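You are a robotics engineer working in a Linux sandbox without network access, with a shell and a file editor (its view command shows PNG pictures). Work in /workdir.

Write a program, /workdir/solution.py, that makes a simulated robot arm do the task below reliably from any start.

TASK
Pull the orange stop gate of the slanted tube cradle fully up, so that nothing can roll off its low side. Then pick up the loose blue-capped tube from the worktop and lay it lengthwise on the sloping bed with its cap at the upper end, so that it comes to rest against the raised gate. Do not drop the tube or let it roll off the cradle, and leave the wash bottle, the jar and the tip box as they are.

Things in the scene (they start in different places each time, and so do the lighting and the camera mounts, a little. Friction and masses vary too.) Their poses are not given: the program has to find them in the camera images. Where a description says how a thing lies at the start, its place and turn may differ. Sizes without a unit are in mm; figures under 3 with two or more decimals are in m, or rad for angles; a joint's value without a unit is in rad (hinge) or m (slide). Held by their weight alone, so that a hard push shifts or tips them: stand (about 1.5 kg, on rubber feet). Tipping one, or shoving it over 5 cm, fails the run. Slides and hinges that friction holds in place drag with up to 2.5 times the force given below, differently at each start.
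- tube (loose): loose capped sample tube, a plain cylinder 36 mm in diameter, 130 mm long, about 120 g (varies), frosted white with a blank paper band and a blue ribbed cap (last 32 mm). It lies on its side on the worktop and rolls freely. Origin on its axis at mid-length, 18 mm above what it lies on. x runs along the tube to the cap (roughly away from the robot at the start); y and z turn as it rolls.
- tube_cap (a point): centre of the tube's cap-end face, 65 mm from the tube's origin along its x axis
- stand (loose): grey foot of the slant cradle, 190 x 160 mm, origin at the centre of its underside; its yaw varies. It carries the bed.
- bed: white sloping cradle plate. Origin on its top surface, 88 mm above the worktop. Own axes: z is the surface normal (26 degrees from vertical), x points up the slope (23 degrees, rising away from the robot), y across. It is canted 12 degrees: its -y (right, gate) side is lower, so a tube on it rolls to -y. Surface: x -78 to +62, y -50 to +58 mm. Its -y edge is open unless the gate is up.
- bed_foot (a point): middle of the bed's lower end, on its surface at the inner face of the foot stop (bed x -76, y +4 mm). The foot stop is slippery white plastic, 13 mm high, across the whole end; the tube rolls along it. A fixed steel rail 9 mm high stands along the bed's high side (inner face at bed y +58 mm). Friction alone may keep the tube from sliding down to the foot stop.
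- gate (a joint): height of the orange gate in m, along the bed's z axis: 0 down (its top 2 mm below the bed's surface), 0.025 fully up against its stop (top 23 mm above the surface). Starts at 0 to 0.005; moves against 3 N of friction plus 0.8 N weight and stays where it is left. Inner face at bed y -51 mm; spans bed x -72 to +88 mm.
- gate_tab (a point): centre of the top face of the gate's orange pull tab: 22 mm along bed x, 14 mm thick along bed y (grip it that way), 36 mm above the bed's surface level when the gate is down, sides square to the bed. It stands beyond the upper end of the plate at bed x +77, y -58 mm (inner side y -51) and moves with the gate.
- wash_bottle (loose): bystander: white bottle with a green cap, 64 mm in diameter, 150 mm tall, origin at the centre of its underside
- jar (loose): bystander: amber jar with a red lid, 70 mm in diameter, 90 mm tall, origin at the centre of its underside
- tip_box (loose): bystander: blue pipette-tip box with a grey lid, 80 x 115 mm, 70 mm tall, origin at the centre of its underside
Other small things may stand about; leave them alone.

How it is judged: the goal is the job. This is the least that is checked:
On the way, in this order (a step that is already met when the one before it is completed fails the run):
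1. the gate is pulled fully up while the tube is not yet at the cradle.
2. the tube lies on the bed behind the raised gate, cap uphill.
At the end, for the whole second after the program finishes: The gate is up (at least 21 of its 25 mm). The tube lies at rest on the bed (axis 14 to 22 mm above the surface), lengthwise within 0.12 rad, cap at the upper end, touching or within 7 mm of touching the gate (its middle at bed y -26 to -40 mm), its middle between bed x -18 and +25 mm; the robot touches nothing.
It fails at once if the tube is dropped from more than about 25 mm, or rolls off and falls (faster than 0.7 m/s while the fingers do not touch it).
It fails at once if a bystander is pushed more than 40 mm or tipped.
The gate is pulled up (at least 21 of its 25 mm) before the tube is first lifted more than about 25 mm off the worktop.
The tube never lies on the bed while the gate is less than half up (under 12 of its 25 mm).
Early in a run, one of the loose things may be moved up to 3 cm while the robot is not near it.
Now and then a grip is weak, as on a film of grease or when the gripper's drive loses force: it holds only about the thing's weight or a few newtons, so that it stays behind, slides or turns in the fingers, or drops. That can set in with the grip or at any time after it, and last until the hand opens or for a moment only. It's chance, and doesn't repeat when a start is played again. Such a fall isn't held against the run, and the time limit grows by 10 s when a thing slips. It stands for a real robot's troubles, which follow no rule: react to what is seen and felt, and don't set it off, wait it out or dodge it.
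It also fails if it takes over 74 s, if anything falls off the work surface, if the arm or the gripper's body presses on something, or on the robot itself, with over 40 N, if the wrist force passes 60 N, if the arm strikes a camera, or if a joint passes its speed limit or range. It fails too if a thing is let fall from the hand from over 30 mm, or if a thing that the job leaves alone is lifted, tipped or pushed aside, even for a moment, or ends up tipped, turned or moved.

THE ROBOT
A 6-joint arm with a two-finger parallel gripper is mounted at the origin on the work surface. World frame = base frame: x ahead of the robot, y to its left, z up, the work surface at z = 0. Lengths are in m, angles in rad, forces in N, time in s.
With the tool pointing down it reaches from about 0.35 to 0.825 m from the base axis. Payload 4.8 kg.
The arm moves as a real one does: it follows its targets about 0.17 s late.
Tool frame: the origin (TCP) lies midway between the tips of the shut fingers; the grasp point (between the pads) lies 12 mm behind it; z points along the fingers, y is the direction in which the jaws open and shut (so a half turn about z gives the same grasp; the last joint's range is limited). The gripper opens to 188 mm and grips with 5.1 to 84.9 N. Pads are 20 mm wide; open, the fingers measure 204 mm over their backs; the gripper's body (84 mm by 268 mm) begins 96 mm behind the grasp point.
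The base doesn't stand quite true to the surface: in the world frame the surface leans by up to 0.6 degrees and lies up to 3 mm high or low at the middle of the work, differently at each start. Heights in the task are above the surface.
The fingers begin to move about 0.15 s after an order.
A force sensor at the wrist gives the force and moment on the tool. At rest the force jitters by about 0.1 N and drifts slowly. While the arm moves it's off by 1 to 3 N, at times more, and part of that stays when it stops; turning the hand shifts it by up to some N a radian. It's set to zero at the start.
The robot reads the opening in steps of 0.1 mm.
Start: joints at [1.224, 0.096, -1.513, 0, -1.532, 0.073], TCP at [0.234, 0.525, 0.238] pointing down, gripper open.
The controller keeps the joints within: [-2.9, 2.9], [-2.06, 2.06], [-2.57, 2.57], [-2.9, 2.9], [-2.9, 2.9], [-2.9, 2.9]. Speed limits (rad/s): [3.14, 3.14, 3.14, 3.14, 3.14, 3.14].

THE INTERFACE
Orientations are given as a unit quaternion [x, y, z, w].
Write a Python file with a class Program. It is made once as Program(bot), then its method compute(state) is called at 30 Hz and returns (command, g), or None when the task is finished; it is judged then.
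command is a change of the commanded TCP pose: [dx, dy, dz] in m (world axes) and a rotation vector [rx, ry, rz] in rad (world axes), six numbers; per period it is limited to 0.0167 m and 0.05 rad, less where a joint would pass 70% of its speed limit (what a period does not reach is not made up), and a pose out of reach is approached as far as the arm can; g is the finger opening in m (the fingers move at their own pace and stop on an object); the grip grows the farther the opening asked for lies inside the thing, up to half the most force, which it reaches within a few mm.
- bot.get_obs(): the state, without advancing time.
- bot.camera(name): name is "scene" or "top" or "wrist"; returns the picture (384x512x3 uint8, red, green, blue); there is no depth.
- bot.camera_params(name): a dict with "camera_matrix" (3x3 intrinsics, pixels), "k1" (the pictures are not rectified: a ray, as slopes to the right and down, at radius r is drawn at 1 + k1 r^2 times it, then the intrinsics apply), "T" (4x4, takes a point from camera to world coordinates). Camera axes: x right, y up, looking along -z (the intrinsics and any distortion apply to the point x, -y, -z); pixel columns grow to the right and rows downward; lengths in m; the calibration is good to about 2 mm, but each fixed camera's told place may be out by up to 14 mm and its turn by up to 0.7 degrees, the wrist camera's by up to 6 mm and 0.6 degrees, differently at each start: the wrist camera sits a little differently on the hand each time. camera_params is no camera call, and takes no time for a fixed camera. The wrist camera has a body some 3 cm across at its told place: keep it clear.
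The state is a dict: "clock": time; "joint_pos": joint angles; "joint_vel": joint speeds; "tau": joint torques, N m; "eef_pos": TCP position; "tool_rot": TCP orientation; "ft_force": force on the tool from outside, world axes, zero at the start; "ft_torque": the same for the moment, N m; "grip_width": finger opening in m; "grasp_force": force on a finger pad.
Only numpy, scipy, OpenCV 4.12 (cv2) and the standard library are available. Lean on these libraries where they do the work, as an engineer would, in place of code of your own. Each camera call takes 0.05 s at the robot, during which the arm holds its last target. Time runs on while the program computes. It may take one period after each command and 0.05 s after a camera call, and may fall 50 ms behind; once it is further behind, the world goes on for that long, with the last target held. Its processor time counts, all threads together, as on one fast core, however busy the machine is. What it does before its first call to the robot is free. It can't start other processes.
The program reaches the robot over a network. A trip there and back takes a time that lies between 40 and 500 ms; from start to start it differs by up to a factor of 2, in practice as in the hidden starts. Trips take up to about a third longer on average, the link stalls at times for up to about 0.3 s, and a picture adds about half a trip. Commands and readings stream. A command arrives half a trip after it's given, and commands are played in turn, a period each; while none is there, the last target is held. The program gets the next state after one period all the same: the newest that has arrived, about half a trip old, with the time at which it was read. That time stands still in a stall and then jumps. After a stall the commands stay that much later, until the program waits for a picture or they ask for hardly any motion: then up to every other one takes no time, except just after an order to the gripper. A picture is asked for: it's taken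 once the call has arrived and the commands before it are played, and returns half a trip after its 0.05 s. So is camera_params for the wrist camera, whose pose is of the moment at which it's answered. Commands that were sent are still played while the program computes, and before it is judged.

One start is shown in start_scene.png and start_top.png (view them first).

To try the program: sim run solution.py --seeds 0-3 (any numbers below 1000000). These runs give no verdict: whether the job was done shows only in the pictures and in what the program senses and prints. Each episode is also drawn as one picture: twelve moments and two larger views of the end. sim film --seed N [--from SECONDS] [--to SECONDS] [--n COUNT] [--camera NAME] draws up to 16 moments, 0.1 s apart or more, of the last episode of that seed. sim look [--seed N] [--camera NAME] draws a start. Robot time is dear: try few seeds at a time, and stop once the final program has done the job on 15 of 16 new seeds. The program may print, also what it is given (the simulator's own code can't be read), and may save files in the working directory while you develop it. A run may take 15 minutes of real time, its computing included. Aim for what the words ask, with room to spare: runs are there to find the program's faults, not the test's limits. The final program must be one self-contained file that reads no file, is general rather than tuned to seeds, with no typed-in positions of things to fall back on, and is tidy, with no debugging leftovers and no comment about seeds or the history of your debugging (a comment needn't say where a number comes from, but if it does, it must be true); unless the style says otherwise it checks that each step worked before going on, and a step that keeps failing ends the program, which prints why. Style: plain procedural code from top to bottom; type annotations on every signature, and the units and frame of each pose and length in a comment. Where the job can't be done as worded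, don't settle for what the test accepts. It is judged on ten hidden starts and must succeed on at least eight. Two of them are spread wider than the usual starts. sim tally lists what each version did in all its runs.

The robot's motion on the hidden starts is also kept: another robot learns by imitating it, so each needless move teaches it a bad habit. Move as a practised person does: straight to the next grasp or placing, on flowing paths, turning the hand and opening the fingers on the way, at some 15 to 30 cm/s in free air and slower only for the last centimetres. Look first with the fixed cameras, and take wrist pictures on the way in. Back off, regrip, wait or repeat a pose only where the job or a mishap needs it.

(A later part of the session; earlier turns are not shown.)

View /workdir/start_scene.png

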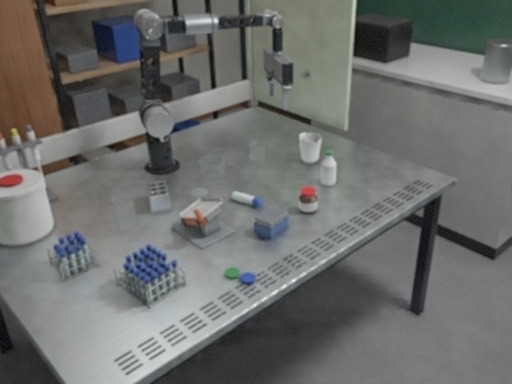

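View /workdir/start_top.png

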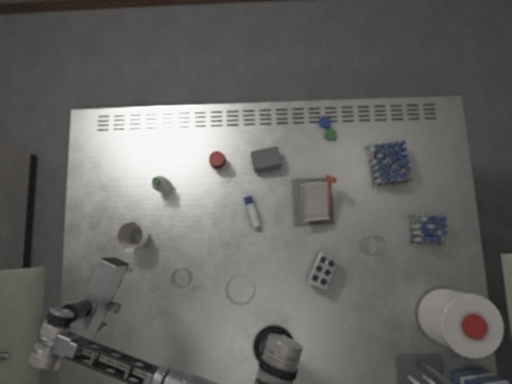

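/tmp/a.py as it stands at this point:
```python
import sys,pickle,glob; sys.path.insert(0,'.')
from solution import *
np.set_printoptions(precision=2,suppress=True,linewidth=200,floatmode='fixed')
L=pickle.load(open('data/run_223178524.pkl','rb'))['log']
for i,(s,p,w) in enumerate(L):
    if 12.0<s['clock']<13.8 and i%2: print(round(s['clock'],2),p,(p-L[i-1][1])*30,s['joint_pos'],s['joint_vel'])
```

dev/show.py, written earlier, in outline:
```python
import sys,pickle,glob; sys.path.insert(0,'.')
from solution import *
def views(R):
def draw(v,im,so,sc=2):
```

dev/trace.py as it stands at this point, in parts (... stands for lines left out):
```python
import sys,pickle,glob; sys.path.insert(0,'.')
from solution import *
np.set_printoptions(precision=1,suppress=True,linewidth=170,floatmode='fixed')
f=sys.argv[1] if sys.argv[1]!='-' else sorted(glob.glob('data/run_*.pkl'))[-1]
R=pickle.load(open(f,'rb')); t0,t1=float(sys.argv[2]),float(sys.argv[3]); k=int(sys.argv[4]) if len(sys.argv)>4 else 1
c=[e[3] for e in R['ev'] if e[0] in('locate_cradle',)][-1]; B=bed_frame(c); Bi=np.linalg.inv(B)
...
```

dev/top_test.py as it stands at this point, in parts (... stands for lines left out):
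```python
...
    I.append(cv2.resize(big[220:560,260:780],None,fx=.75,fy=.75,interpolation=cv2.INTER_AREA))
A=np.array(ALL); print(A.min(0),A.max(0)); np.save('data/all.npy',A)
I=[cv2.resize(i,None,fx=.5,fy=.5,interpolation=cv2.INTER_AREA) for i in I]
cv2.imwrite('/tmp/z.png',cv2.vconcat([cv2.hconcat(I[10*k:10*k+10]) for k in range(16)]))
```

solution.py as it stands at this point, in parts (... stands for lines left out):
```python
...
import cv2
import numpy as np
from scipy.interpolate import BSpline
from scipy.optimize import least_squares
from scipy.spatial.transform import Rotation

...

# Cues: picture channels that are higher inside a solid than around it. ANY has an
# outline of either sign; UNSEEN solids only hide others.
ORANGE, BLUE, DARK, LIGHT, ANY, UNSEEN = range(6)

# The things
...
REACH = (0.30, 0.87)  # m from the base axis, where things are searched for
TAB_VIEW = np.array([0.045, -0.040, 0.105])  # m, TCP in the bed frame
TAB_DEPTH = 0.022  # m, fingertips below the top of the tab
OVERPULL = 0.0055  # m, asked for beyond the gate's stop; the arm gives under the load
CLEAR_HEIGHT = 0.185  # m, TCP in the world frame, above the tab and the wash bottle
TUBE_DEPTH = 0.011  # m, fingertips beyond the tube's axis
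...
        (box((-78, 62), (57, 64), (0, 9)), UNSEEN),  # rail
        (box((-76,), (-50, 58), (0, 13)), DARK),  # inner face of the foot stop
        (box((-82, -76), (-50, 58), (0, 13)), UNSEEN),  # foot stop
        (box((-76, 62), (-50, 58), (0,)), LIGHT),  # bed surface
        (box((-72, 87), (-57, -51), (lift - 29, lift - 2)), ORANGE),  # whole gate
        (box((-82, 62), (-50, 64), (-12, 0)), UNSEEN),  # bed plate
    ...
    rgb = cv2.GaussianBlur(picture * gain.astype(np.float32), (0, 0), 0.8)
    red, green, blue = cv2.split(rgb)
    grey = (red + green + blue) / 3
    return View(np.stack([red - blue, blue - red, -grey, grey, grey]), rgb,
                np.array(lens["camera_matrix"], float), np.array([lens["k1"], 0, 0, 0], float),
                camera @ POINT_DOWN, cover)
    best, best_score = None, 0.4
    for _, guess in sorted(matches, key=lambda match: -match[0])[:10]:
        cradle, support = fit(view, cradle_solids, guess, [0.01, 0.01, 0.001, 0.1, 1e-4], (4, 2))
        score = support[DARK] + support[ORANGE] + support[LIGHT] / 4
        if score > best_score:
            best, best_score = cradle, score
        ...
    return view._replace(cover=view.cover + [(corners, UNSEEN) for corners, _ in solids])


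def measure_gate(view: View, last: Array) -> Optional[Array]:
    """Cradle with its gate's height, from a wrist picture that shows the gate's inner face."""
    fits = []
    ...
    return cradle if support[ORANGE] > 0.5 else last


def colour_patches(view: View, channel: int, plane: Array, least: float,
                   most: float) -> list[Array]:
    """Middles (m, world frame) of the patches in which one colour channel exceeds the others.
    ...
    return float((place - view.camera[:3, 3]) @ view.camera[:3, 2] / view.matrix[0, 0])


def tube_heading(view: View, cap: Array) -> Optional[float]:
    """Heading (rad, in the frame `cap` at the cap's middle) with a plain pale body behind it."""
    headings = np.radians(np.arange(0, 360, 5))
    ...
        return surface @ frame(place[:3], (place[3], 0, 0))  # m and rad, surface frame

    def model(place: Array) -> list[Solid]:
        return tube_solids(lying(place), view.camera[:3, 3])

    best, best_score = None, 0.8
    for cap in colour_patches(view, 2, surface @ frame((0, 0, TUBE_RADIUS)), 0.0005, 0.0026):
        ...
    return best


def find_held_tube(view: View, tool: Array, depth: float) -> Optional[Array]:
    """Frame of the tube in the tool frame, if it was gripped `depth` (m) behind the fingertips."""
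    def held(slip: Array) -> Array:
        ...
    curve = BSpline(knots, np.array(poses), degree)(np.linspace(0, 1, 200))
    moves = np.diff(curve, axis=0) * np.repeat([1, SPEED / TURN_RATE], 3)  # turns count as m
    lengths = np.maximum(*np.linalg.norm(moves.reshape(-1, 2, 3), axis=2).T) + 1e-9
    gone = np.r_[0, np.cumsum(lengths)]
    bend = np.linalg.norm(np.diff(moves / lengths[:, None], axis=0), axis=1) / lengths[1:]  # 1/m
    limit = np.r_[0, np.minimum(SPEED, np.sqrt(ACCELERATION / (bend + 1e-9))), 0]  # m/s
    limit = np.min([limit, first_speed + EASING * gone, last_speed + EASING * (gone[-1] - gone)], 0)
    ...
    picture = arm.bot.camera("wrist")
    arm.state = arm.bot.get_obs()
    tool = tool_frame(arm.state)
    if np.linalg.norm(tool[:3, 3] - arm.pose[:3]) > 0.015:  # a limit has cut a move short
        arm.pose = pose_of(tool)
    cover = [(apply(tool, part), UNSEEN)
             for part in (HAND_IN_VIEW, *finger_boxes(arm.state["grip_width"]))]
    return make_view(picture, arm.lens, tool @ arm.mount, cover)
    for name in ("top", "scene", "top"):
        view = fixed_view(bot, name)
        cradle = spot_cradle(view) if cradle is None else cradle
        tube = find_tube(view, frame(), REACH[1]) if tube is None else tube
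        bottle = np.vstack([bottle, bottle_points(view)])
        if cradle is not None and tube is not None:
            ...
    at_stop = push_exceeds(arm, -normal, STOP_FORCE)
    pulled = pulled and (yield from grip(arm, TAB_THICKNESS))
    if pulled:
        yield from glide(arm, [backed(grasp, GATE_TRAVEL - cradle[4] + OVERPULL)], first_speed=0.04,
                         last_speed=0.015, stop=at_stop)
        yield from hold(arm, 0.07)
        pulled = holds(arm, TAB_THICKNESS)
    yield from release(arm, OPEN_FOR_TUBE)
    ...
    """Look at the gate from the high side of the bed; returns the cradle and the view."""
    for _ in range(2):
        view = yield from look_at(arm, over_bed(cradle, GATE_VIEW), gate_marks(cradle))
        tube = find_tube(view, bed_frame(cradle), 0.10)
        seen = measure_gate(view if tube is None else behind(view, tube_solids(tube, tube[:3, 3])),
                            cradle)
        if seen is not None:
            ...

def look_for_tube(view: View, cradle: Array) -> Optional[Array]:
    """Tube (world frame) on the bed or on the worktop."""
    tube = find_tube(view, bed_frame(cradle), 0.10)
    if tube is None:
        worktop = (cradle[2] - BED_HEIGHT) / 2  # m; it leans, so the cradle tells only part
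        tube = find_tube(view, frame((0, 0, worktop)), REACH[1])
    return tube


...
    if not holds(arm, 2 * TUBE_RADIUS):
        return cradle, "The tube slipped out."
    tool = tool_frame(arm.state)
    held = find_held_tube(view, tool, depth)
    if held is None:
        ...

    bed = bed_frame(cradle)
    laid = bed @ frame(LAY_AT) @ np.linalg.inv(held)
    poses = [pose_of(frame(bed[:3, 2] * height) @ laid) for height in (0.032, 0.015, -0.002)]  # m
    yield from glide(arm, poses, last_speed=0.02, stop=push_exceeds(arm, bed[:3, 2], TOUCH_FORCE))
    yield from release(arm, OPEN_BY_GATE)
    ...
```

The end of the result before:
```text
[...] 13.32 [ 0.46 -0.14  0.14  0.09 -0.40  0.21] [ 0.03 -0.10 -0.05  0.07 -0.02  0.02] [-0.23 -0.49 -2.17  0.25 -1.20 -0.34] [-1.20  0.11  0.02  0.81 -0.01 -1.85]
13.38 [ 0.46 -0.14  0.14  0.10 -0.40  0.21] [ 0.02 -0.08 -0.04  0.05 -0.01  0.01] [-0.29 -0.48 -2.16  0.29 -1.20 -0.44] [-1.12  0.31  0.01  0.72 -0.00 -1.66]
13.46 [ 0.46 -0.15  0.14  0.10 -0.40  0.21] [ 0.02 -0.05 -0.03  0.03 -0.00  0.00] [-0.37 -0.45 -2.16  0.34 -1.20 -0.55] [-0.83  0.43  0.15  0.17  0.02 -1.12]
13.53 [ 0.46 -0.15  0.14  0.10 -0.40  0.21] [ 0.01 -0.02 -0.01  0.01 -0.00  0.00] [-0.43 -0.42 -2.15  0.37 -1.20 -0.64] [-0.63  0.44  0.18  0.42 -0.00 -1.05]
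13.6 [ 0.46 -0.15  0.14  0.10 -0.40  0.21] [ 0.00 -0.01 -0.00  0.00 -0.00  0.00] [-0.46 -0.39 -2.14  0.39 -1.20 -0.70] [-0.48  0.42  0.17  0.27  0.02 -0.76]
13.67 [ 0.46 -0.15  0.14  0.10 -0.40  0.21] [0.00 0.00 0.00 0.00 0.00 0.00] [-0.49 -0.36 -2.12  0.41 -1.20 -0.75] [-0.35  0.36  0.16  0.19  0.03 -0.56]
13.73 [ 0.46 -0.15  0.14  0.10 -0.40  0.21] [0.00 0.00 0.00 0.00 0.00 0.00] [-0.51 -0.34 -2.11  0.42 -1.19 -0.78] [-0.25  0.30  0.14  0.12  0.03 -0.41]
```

```bash
cd /workdir; python3 - <<'E'
s=open('solution.py').read()
def rep(a,b,n=1):
    global s
    assert s.count(a)==n,(a,s.count(a))
    s=s.replace(a,b)
def between(a,b,new):
    global s
    s=s[:s.index(a)]+new+s[s.index(b):]
rep("ORANGE, BLUE, DARK, LIGHT, ANY, UNSEEN = range(6)","ORANGE, BLUE, DARK, ANY, UNSEEN = range(5)")
rep("-grey, grey, grey])","-grey, grey])")
rep("(0,)), LIGHT)","(0,)), ANY)")
rep("support[LIGHT] / 4","support[ANY] / 4")
between("def measure_gate","def colour_patches",'''def refit_cradle(view: View, last: Array, gates: tuple, gate_spread: float) -> Optional[Array]:
    """Cradle that may have been dragged a little, trying the gate at the heights `gates` (m)."""
    best, best_score = None, 0.6
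    for gate, drag in itertools.product(gates, (0, -0.008)):  # m; a pull drags it along its -x
        guess = np.r_[apply(frame(last[:3], (last[3], 0, 0)), (drag, 0, 0)), last[3], gate]
        cradle, support = fit(view, cradle_solids, guess, [0.006, 0.006, 0.0008, 0.03, gate_spread],
                              (12, 6, 3, 2))
        score = support[ORANGE] + (support[ANY] + support[DARK]) / 4
        if support[ORANGE] > 0.5 and score > best_score:
            best, best_score = cradle, score
        if best_score > 1.2:
            break
    return best


def measure_gate(view: View, last: Array) -> Optional[Array]:
    """Cradle with its gate's height, from a wrist picture that shows the gate's inner face."""
    return refit_cradle(view, last, (GATE_TRAVEL, 0.005, 0.015), 0.005)


def track_cradle(view: View, last: Array) -> Array:
    """Cradle with the gate up, refined by a wrist picture from straight above the bed."""
    # From there the gate's inner face only mirrors the bed, so it is left out.
    mirror = apply(bed_frame(last), box((-72, 88), (-51, -46), (-6, 61)))
    cradle = refit_cradle(behind(view, [(mirror, UNSEEN)]), last, (GATE_TRAVEL,), 1e-4)
    return last if cradle is None else cradle


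''')
between("def tube_heading","def find_held_tube",'''def tube_headings(view: View, cap: Array) -> Array:
    """Likeliest headings (rad, in the frame `cap` at the cap's middle) of a plain body behind it."""
    headings = np.radians(np.arange(0, 360, 4))
    along, across = np.meshgrid(np.linspace(-0.105, -0.025, 9), np.linspace(-0.026, 0.026, 14))
    strip = np.c_[along.ravel(), across.ravel(), np.zeros(along.size)]  # m from the cap's middle
    points = np.einsum("hij,pj->hpi", Rotation.from_euler("z", headings).as_matrix(), strip)
    pixels = project(view, apply(cap, points.reshape(-1, 3))).reshape(len(headings), -1, 2)
    rgb = sample(view.rgb, pixels).reshape(len(headings), *along.shape, 3)
    rgb *= 100 / (rgb.mean(axis=(1, 2, 3), keepdims=True) + 1)
    grey, tint = rgb.mean(axis=3), np.clip(rgb[..., 1] - rgb[..., 0], -10, 10).mean(axis=2)
    steps = np.minimum(np.abs(np.median(grey[:, 2:] - grey[:, :-2], axis=2)), 30)
    sides = np.sqrt(steps[:, :3].max(axis=1) * steps[:, -3:].max(axis=1))
    greener = tint[:, 4:-4].mean(axis=1) - tint[:, [0, -1]].mean(axis=1)
    colourful = np.ptp(rgb[:, 5:-5].mean(axis=1), axis=2).max(axis=1)
    score = sides + 2 * greener - np.maximum(colourful - 20, 0)
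    peaks = np.flatnonzero((score == maximum_filter1d(score, 9, mode="wrap")) & (score > 3))
    return headings[peaks[np.argsort(-score[peaks])[:3]]]


def find_tube(view: View, surface: Array, extent: float, least: float) -> Optional[Array]:
    """Tube (world frame) that lies on the frame `surface`, within `extent` (m) of its origin.

    The picture must bear out the share `least` of its outline.
    """
    def lying(place: Array) -> Array:
        return surface @ frame(place[:3], (place[3], 0, 0))  # m and rad, surface frame

    def model(place: Array) -> list[Solid]:
        return tube_solids(lying(place), view.camera[:3, 3])

    best, best_score = None, least
    for cap in colour_patches(view, 2, surface @ frame((0, 0, TUBE_RADIUS)), 0.0005, 0.0026):
        local = apply(np.linalg.inv(surface), cap)  # m, surface frame
        if np.hypot(*local[:2]) > extent:
            continue
        reaches = [max(2, round(reach / pixel_size(view, cap))) for reach in (0.006, 0.003, 0)]
        for heading in tube_headings(view, surface @ frame(local)):
            for yaw in heading + np.array([0, -0.1, 0.1]):  # rad; a shadow can pull it aside
                guess = np.r_[local - CAP_MIDDLE * np.array([np.cos(yaw), np.sin(yaw), 0]), yaw]
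                place, support = fit(view, model, guess, [0.01, 0.01, 0.0008, 0.15], reaches)
                score = (support[BLUE] + support[ANY]) / 2
                if support[BLUE] > 0.5 and score > best_score:
                    best, best_score = lying(place), score
                if best_score > 0.85:
                    return best
                if score < 0.5:
                    break
    return best


''')
rep("from scipy.optimize","from scipy.ndimage import maximum_filter1d\nfrom scipy.optimize")
rep("find_tube(view, frame(), REACH[1])","find_tube(view, frame(), REACH[1], 0.5)")
rep("        tube = find_tube(view, bed_frame(cradle), 0.10)\n        seen","        tube = tube_on_bed(view, cradle)\n        seen")
rep("    tube = find_tube(view, bed_frame(cradle), 0.10)\n","    tube = tube_on_bed(view, cradle)\n",2)
rep("REACH[1])\n    return tube","REACH[1], 0.65)\n    return tube")
rep("def find_held_tube",'''def tube_on_bed(view: View, cradle: Array) -> Optional[Array]:
    """Tube (world frame), if it lies on the bed."""
    return find_tube(view, bed_frame(cradle), 0.09, 0.65)


def find_held_tube''')
rep("(0.032, 0.015, -0.002)","(0.034, 0.017, 0.0005)")
rep('''        yield from glide(arm, [backed(grasp, GATE_TRAVEL - cradle[4] + OVERPULL)], first_speed=0.04,
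                         last_speed=0.015, stop=at_stop)
''','''        top = over_bed(cradle, TAB_TOP + (0, 0, GATE_TRAVEL - TAB_DEPTH) + OVERPULL)
        yield from glide(arm, [top], first_speed=0.04, last_speed=0.015, stop=at_stop)
''')
rep("OVERPULL = 0.0055  # m, asked for beyond the gate's stop; the arm gives under the load","OVERPULL = np.array([0.004, 0, 0.005])  # m, bed frame; makes up for the arm's give under load")
rep('''    if np.linalg.norm(tool[:3, 3] - arm.pose[:3]) > 0.015:  # a limit has cut a move short
        arm.pose = pose_of(tool)
''','''    error = pose_of(tool) - arm.pose
    if np.linalg.norm(error[:3]) > 0.005 or np.linalg.norm(error[3:]) > 0.02:  # m, rad
        arm.pose = pose_of(tool)  # a joint's limit has cut a move short
''')
rep('''    gone = np.r_[0, np.cumsum(lengths)]
''','''    wrist = curve[:, :3] + WRIST_BACK * Rotation.from_euler("ZYX", curve[:, 3:]).apply((0, 0, 1))
    swing = np.abs(np.diff(np.arctan2(wrist[:, 1], wrist[:, 0]) - curve[:, 3]))  # rad, last joint
    lengths = np.maximum(lengths, swing * SPEED / SWING_RATE)
    gone = np.r_[0, np.cumsum(lengths)]
''')
rep("EASING =","WRIST_BACK, SWING_RATE = 0.45, 1.3  # m, from the TCP to the wrist, roughly; rad/s\nEASING =")
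open('solution.py','w').write(s)
E
cat > dev/replay.py <<'E'
import sys,pickle,glob,time; sys.path.insert(0,'.'); sys.path.insert(0,'dev')
from show import *
import solution as S
np.set_printoptions(precision=1,suppress=True,linewidth=220,floatmode='fixed')
F=S.fit; sup=[]
def ff(*a):
    r=F(*a); sup.append(r[1]); return r
S.fit=ff
def run(f,*a):
    sup.clear(); t=time.process_time(); r=f(*a); return r,f"n{len(sup)} {np.round(max(sup,key=sum)*100).astype(int) if sup else ''} {time.process_time()-t:.2f}s"
rows=[]
for f in (sys.argv[1:] or sorted(glob.glob('data/run_*.pkl'))[1:]):
    R=pickle.load(open(f,'rb')); V=views(R); print(f); out=[]
    k=lambda n:[e for e in R['ev'] if e[0]==n]
    if not k('find_held_tube'): continue
    sp,i0=run(spot_cradle,V[0]); rt,i1=run(find_tube,V[0],frame(),.87,.5)
    c,i=run(locate_cradle,V[2],sp); Bi=np.linalg.inv(frame(c[:3]*(1,1,0),(c[3],0,0))); rel=lambda q:np.r_[apply(Bi,q[:3])*1000,np.degrees(q[3]-c[3]),q[4]*1000]
    print('  top',i0,i1,'| locate',rel(c),i)
    g,i=run(measure_gate,V[3],c); print('  gate  ',rel(g),i,end=''); t,i=run(look_for_tube,V[3],g); print('  tube',None if t is None else np.r_[(t-rt)[:2,3]*1000,t[2,3]*1000,np.degrees(over_tube(t)[3]-over_tube(rt)[3])],i)
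    out.append(draw(V[3],R['pics'][3][1],([] if t is None else tube_solids(t,V[3].camera[:3,3]))+cradle_solids(g)))
    e=k('find_held_tube')[-1]; v=V[e[1]]; T=e[2][0]; h,ih=run(find_held_tube,v,T,e[2][1])
    c2,i=run(track_cradle,behind(v,tube_solids(T@h,T[:3,3])),g); print('  track ',rel(c2),i,' held',np.r_[h[0,3]*1000,(h[2,3]+e[2][1])*1000,np.degrees(np.arcsin(h[2,0]))],ih)
    out.append(draw(v,R['pics'][e[1]][1],tube_solids(T@h,v.camera[:3,3])+cradle_solids(c2)))
    v=V[len(V)-1]; t,it=run(tube_on_bed,v,c2)
    if t is None: print('  NO FINAL',it); continue
    c3,i=run(track_cradle,behind(v,tube_solids(t,t[:3,3])),c2); l=np.linalg.inv(bed_frame(c3))@t
    print('  final ',rel(c3),i,' tube',np.r_[l[:3,3]*1000,np.degrees(np.arctan2(l[1,0],l[0,0]))],it)
    rows.append(cv2.hconcat([out[0][:600],out[1][150:750,270:720]]))
while len(rows)%2: rows.append(rows[0]*0)
rows=rows[-12:]
cv2.imwrite('/tmp/z.png',cv2.resize(cv2.vconcat([cv2.hconcat(rows[k:k+2]) for k in range(0,len(rows),2)]),None,fx=.6,fy=.6,interpolation=cv2.INTER_AREA))
E
OMP_NUM_THREADS=1 python3 dev/replay.py
```

```text
data/run_222607544.pkl
  top n1 [ 59   0  92 100] 0.06s n12 [ 0 88  0 63] 0.28s | locate [ 0.0  0.0 89.3  0.0  2.5] n1 [94  0 76 83] 0.06s
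  gate   [-5.2  3.2 89.9  0.7 25.0] n1 [99  0 91 97] 0.05s  tube [-1.4 13.5 19.1 -0.3] n1 [ 0 99  0 88] 0.05s
  track  [-6.0  1.0 89.0  0.7 25.0] n1 [100   0  53  92] 0.07s  held [0.2 0.1 0.0] n1 [  0 100   0  72] 0.03s
  final  [-5.6  0.8 88.4  0.9 25.0] n1 [100   0  75  76] 0.06s  tube [-10.5 -32.8  18.9  -0.4] n1 [  0 100   0  83] 0.04s
data/run_222847048.pkl
  top n1 [ 36   0  86 100] 0.06s n6 [ 0 88  0 82] 0.16s | locate [-0.0  0.0 87.1  0.0  2.5] n1 [100   0  41  94] 0.06s
  gate   [-0.8  1.2 86.8 -0.7 27.4] n1 [92  0 93 96] 0.05s  tube [-9.2 39.2 17.2  2.2] n1 [  0  99   0 100] 0.04s
  track  [-2.5  0.6 87.2 -0.5 25.0] n1 [100   0  60  70] 0.07s  held [-1.0  0.1  0.0] n1 [  0 100   0  90] 0.03s
  final  [-3.5  0.6 88.3 -0.1 25.0] n1 [97  0 45 55] 0.06s  tube [-10.9 -31.4  17.4  -2.1] n1 [  0 100   0  71] 0.04s
data/run_222847244.pkl
  top n1 [ 50   0  88 100] 0.06s n1 [ 0 88  0 92] 0.03s | locate [-0.0  0.0 88.8  0.0  2.5] n1 [96  0 83 96] 0.06s
  gate   [-2.8  2.8 89.0  0.4 25.1] n1 [100   0  88  93] 0.06s  tube [  1.6 -40.9  18.2   1.6] n1 [  0 100   0  82] 0.04s
  track  [-3.1  1.6 88.4  0.4 25.0] n1 [100   0  39  95] 0.07s  held [0.6 0.4 0.0] n1 [ 0 99  0 71] 0.03s
  final  [-3.4  1.2 88.1  0.5 25.0] n1 [99  0 70 97] 0.06s  tube [-11.2 -32.3  17.6  -0.6] n1 [  0 100   0  81] 0.04s
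data/run_222847273.pkl
  top n1 [ 55   0  44 100] 0.06s n7 [ 0 88  0 73] 0.17s | locate [ 0.0 -0.0 84.8  0.0  2.5] n1 [98  0 58 97] 0.06s
  gate   [-2.5  3.4 86.1 -0.1 26.2] n1 [99  0 81 99] 0.05s  tube [-17.0  -6.0  16.8   0.2] n7 [ 0 80  0 79] 0.18s
  track  [-3.9  1.4 85.9  0.2 25.0] n1 [100   0  19  89] 0.07s  held [ 1.3 -0.1  0.0] n1 [  0 100   0  94] 0.03s
  final  [-4.0  0.7 85.2  0.0 25.0] n1 [89  0 41 87] 0.06s  tube [-10.9 -32.7  17.6  -0.1] n1 [ 0 98  0 93] 0.04s
data/run_222847974.pkl
  top n1 [38  0 77 67] 0.06s n3 [ 0 88  0 95] 0.10s | locate [ 0.0  0.0 89.7  0.0  2.5] n1 [96  0 54 23] 0.06s
  gate   [ 1.2  0.4 89.4 -0.5 23.8] n6 [96  0 64  8] 0.37s  tube [ 5.5 15.7 18.5  1.5] n1 [  0 100   0  89] 0.04s
  track  [-2.2 -1.2 89.3 -0.5 25.0] n1 [99  0 14 89] 0.06s  held [-0.3  1.4  0.0] n1 [ 0 94  0 88] 0.03s
  final  [-1.7 -1.0 88.2 -0.2 25.0] n1 [ 97   0  33 100] 0.06s  tube [-10.3 -33.0  18.3  -0.3] n1 [  0 100   0  81] 0.04s
data/run_223176884.pkl
  top n1 [37  0 83 88] 0.06s n6 [ 0 88  0 67] 0.14s | locate [ 0.0  0.0 88.1  0.0  2.5] n1 [96  0 36 26] 0.06s
  gate   [ 1.3  5.6 87.7 -0.4 24.6] n6 [ 74   0  69 100] 0.35s  tube [-21.0   8.8  17.5  -0.8] n1 [ 0 94  0 98] 0.04s
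  track  [-3.8  2.1 87.5  0.3 25.0] n1 [100   0  44  72] 0.07s  held [0.7 1.1 5.4] n7 [ 0 85  0 52] 0.21s
  final  [-4.0  1.8 86.1  0.4 25.0] n1 [ 91   0  35 100] 0.06s  tube [ -9.1 -33.3  18.2  -0.3] n1 [ 0 99  0 86] 0.04s
data/run_223176961.pkl
  top n1 [ 31   0  87 100] 0.06s n14 [  0 100   0  58] 0.33s | locate [-0.0 -0.0 83.7  0.0  2.5] n1 [ 95   0  76 100] 0.06s
  gate   [-4.0  2.3 84.8  0.1 25.1] n1 [98  0 73 97] 0.06s  tube None n8 [ 0 43  0 94] 0.23s
  track  [-4.0  1.1 84.1 -0.1 25.0] n1 [100   0  67  88] 0.07s  held [-0.4  0.5  0.0] n1 [ 0 98  0 84] 0.03s
  final  [-4.1  0.6 83.4 -0.0 25.0] n1 [95  0 77 77] 0.06s  tube [-11.0 -32.6  18.3  -0.6] n1 [  0 100   0  87] 0.04s
data/run_223178042.pkl
  top n4 [35  0 87 12] 0.12s n3 [ 0 81  0 57] 0.07s | locate [ 0.0 -0.0 85.8  0.0  2.5] n1 [100   0  27  32] 0.06s
  gate   [-3.5 -0.2 87.8  0.3 24.5] n1 [99  0 48 93] 0.06s  tube [13.6  9.5 17.7 -4.2] n4 [  0 100   0  98] 0.08s
  track  [-3.9  0.1 88.6  0.1 25.0] n1 [100   0  22  94] 0.04s  held [0.1 0.3 0.0] n1 [  0 100   0  68] 0.01s
  final  [-5.0 -0.3 89.7  0.1 25.0] n1 [ 92   0  26 100] 0.05s  tube [-10.0 -32.4  16.5  -1.0] n1 [  0 100   0  94] 0.03s
data/run_223178524.pkl
  top n1 [ 28   0  87 100] 0.06s n17 [ 0 88  0 65] 0.36s | locate [-0.0  0.0 88.3  0.0  2.5] n1 [90  0 55 91] 0.04s
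  gate   [-3.3 -1.5 86.7 -0.0 25.7] n1 [78  0 96 90] 0.04s  tube [-37.7  42.6  17.3 -62.5] n1 [  0 100   0  95] 0.03s
  track  [-2.6 -2.5 87.0  0.1 25.0] n1 [99  0 66 59] 0.04s  held [-0.5  0.7  0.0] n1 [ 0 88  0 64] 0.02s
  final  [-3.8 -2.3 86.7 -0.0 25.0] n1 [94  0 67 68] 0.03s  tube [-11.5 -32.4  17.6  -0.2] n1 [  0 100   0  92] 0.02s
data/run_223200825.pkl
  top n2 [ 37   0  39 100] 0.05s n1 [ 0 88  0 94] 0.03s | locate [ 0.0  0.0 87.5  0.0  2.5] n1 [95  0 33 97] 0.04s
  gate   [-6.1  1.7 88.7 -0.3 26.1] n3 [ 98   0  44 100] 0.12s  tube [-31.6   4.6  18.2  -0.4] n4 [  0 100   0  98] 0.08s
  track  [-10.2  -0.6  89.2   0.5  25.0] n2 [81  0 12 85] 0.08s  held [1.3 1.1 0.0] n1 [  0 100   0  85] 0.02s
  final  [-10.4   0.2  88.7   0.7  25.0] n1 [ 95   0  22 100] 0.04s  tube [-10.2 -32.9  18.3  -0.4] n1 [  0 100   0  91] 0.03s
data/run_223201091.pkl
  top n1 [35  0 82 38] 0.04s n9 [ 0 68  0 88] 0.13s | locate [ 0.0  0.0 88.8  0.0  2.5] n1 [100   0  29 100] 0.05s
  gate   [-7.0 -0.1 87.3  0.1 24.7] n1 [93  0 61 92] 0.05s  tube [-3.0 -0.3 17.4  7.1] n1 [ 0 83  0 91] 0.04s
  track  [-9.5 -0.5 87.9  1.8 25.0] n2 [96  0 32 56] 0.09s  held [-0.8  0.6  0.0] n1 [ 0 98  0 46] 0.01s
  final  [-8.4  0.1 88.3  1.8 25.0] n2 [90  0 37 36] 0.09s  tube [ -9.4 -32.3  18.1  -1.5] n1 [ 0 99  0 80] 0.02s
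```

View /tmp/z.png

```bash
cd /workdir; cat > /tmp/a.py <<'E'
import sys,pickle,glob,time; sys.path.insert(0,'.'); sys.path.insert(0,'dev')
from show import *
import solution as S
np.set_printoptions(precision=3,suppress=True,linewidth=220)
F=S.fit; log=[]
def ff(*a):
    r=F(*a); print(r); log.append((a,r)); return r
S.fit=ff
R=pickle.load(open('data/run_223176884.pkl','rb')); V=views(R); e=[e for e in R['ev'] if e[0]=='find_held_tube'][0]
find_held_tube(V[4],*e[2]); a,r=log[0]
A=draw(V[4],R['pics'][4][1],a[1](r[0]),6)[700:1600,1000:1900]
B=cv2.resize(cv2.cvtColor(np.clip(V[4].cues[BLUE]*3+60,0,255).astype(np.uint8),cv2.COLOR_GRAY2BGR),None,fx=6,fy=6)[700:1600,1000:1900]
log.clear(); measure_gate(V[3],[e[3] for e in R['ev'] if e[0]=='locate_cradle'][0]); a,r=log[0]
C=draw(V[3],R['pics'][3][1],a[1](r[0]),4)[400:1300,1100:2000]
D=cv2.resize(cv2.cvtColor(np.clip(V[3].cues[ORANGE]*2+60,0,255).astype(np.uint8),cv2.COLOR_GRAY2BGR),None,fx=4,fy=4)[400:1300,1100:2000]
cv2.imwrite('/tmp/y.png',cv2.vconcat([cv2.hconcat([A,B]),cv2.hconcat([C,D])]))
E
python3 /tmp/a.py
```

View /tmp/y.png

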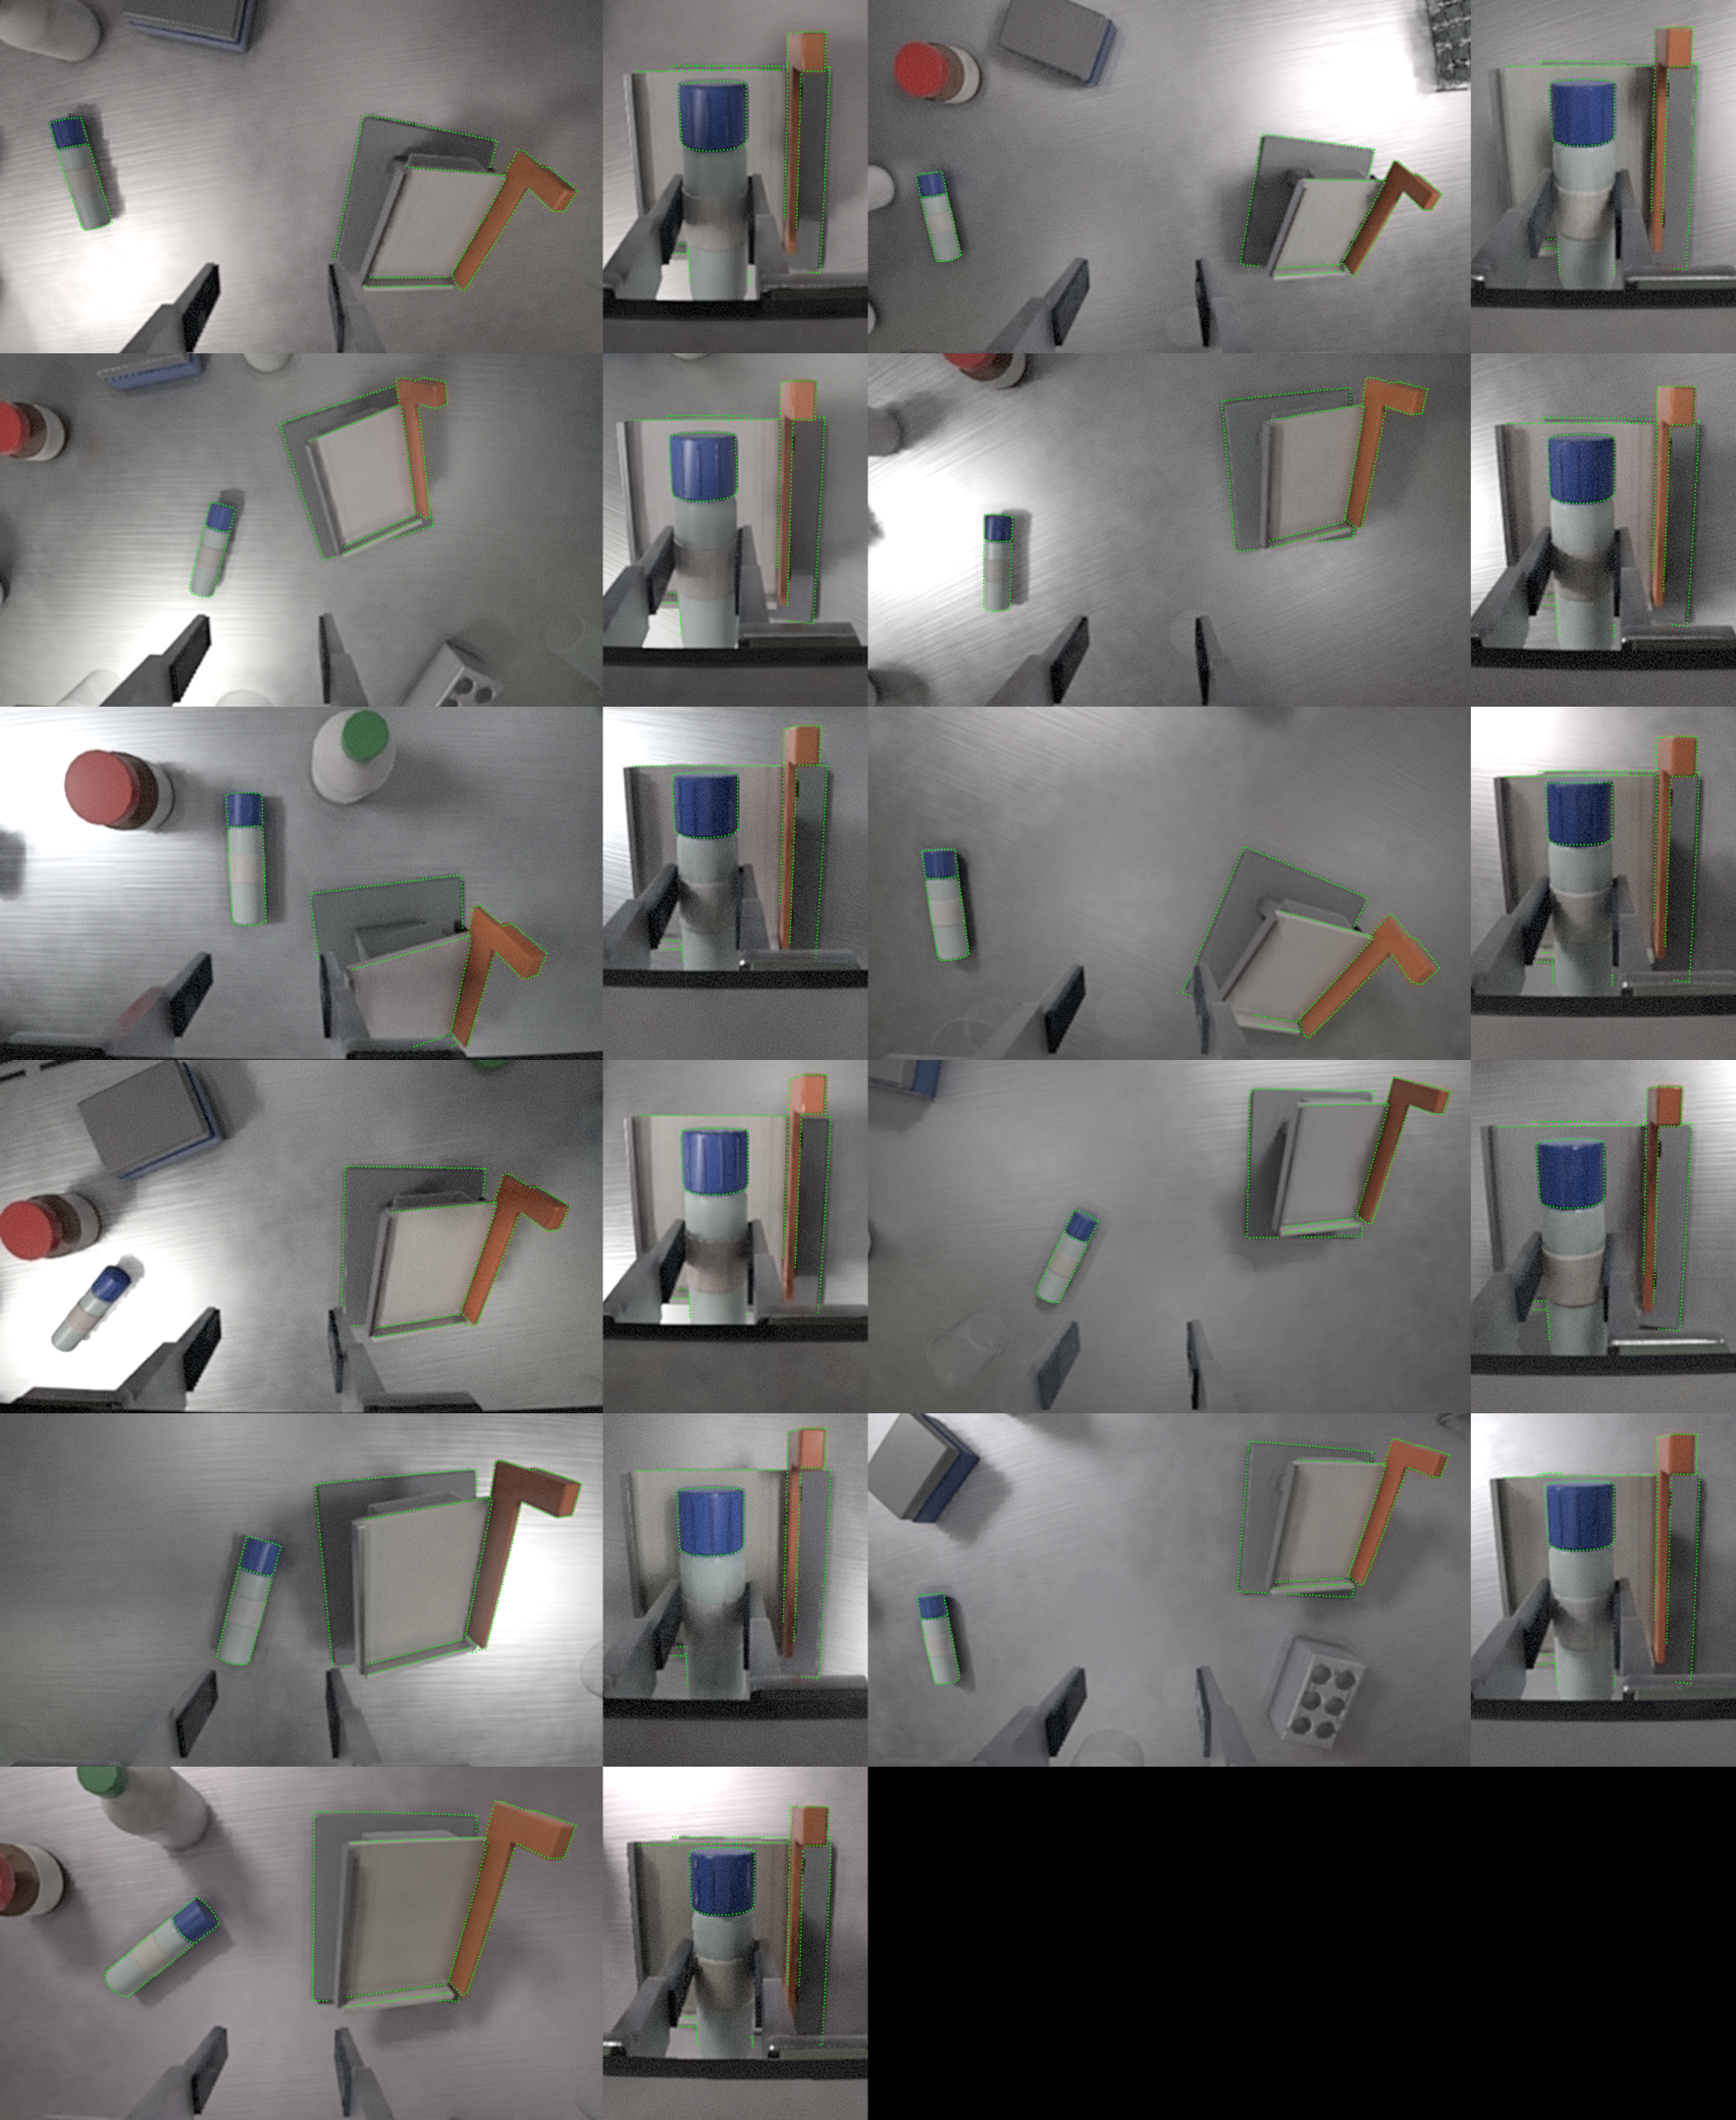

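```text
(array([ 0.001, -0.   ,  0.003]), array([0.   , 0.559, 0.   , 0.705]))
(array([ 0.   , -0.069, -0.023]), array([0.   , 0.009, 0.   , 0.075]))
(array([ 0.001, -0.094,  0.001]), array([0.   , 0.851, 0.   , 0.523]))
(array([ 0.001, -0.137,  0.03 ]), array([0.   , 0.071, 0.   , 0.574]))
(array([ 0.001, -0.004, -0.025]), array([0.   , 0.217, 0.   , 0.707]))
(array([ 0.001, -0.077,  0.001]), array([0.   , 0.877, 0.   , 0.451]))
(array([ 0.001, -0.094,  0.02 ]), array([0.   , 0.297, 0.   , 0.49 ]))
(array([ 0.484, -0.151,  0.088,  0.065,  0.025]), array([0.736, 0.   , 0.698, 1.   ]))
(array([ 0.484, -0.151,  0.088,  0.066,  0.025]), array([0.728, 0.   , 0.695, 1.   ]))
(array([ 0.484, -0.151,  0.088,  0.065,  0.025]), array([0.846, 0.   , 0.695, 0.966]))
```

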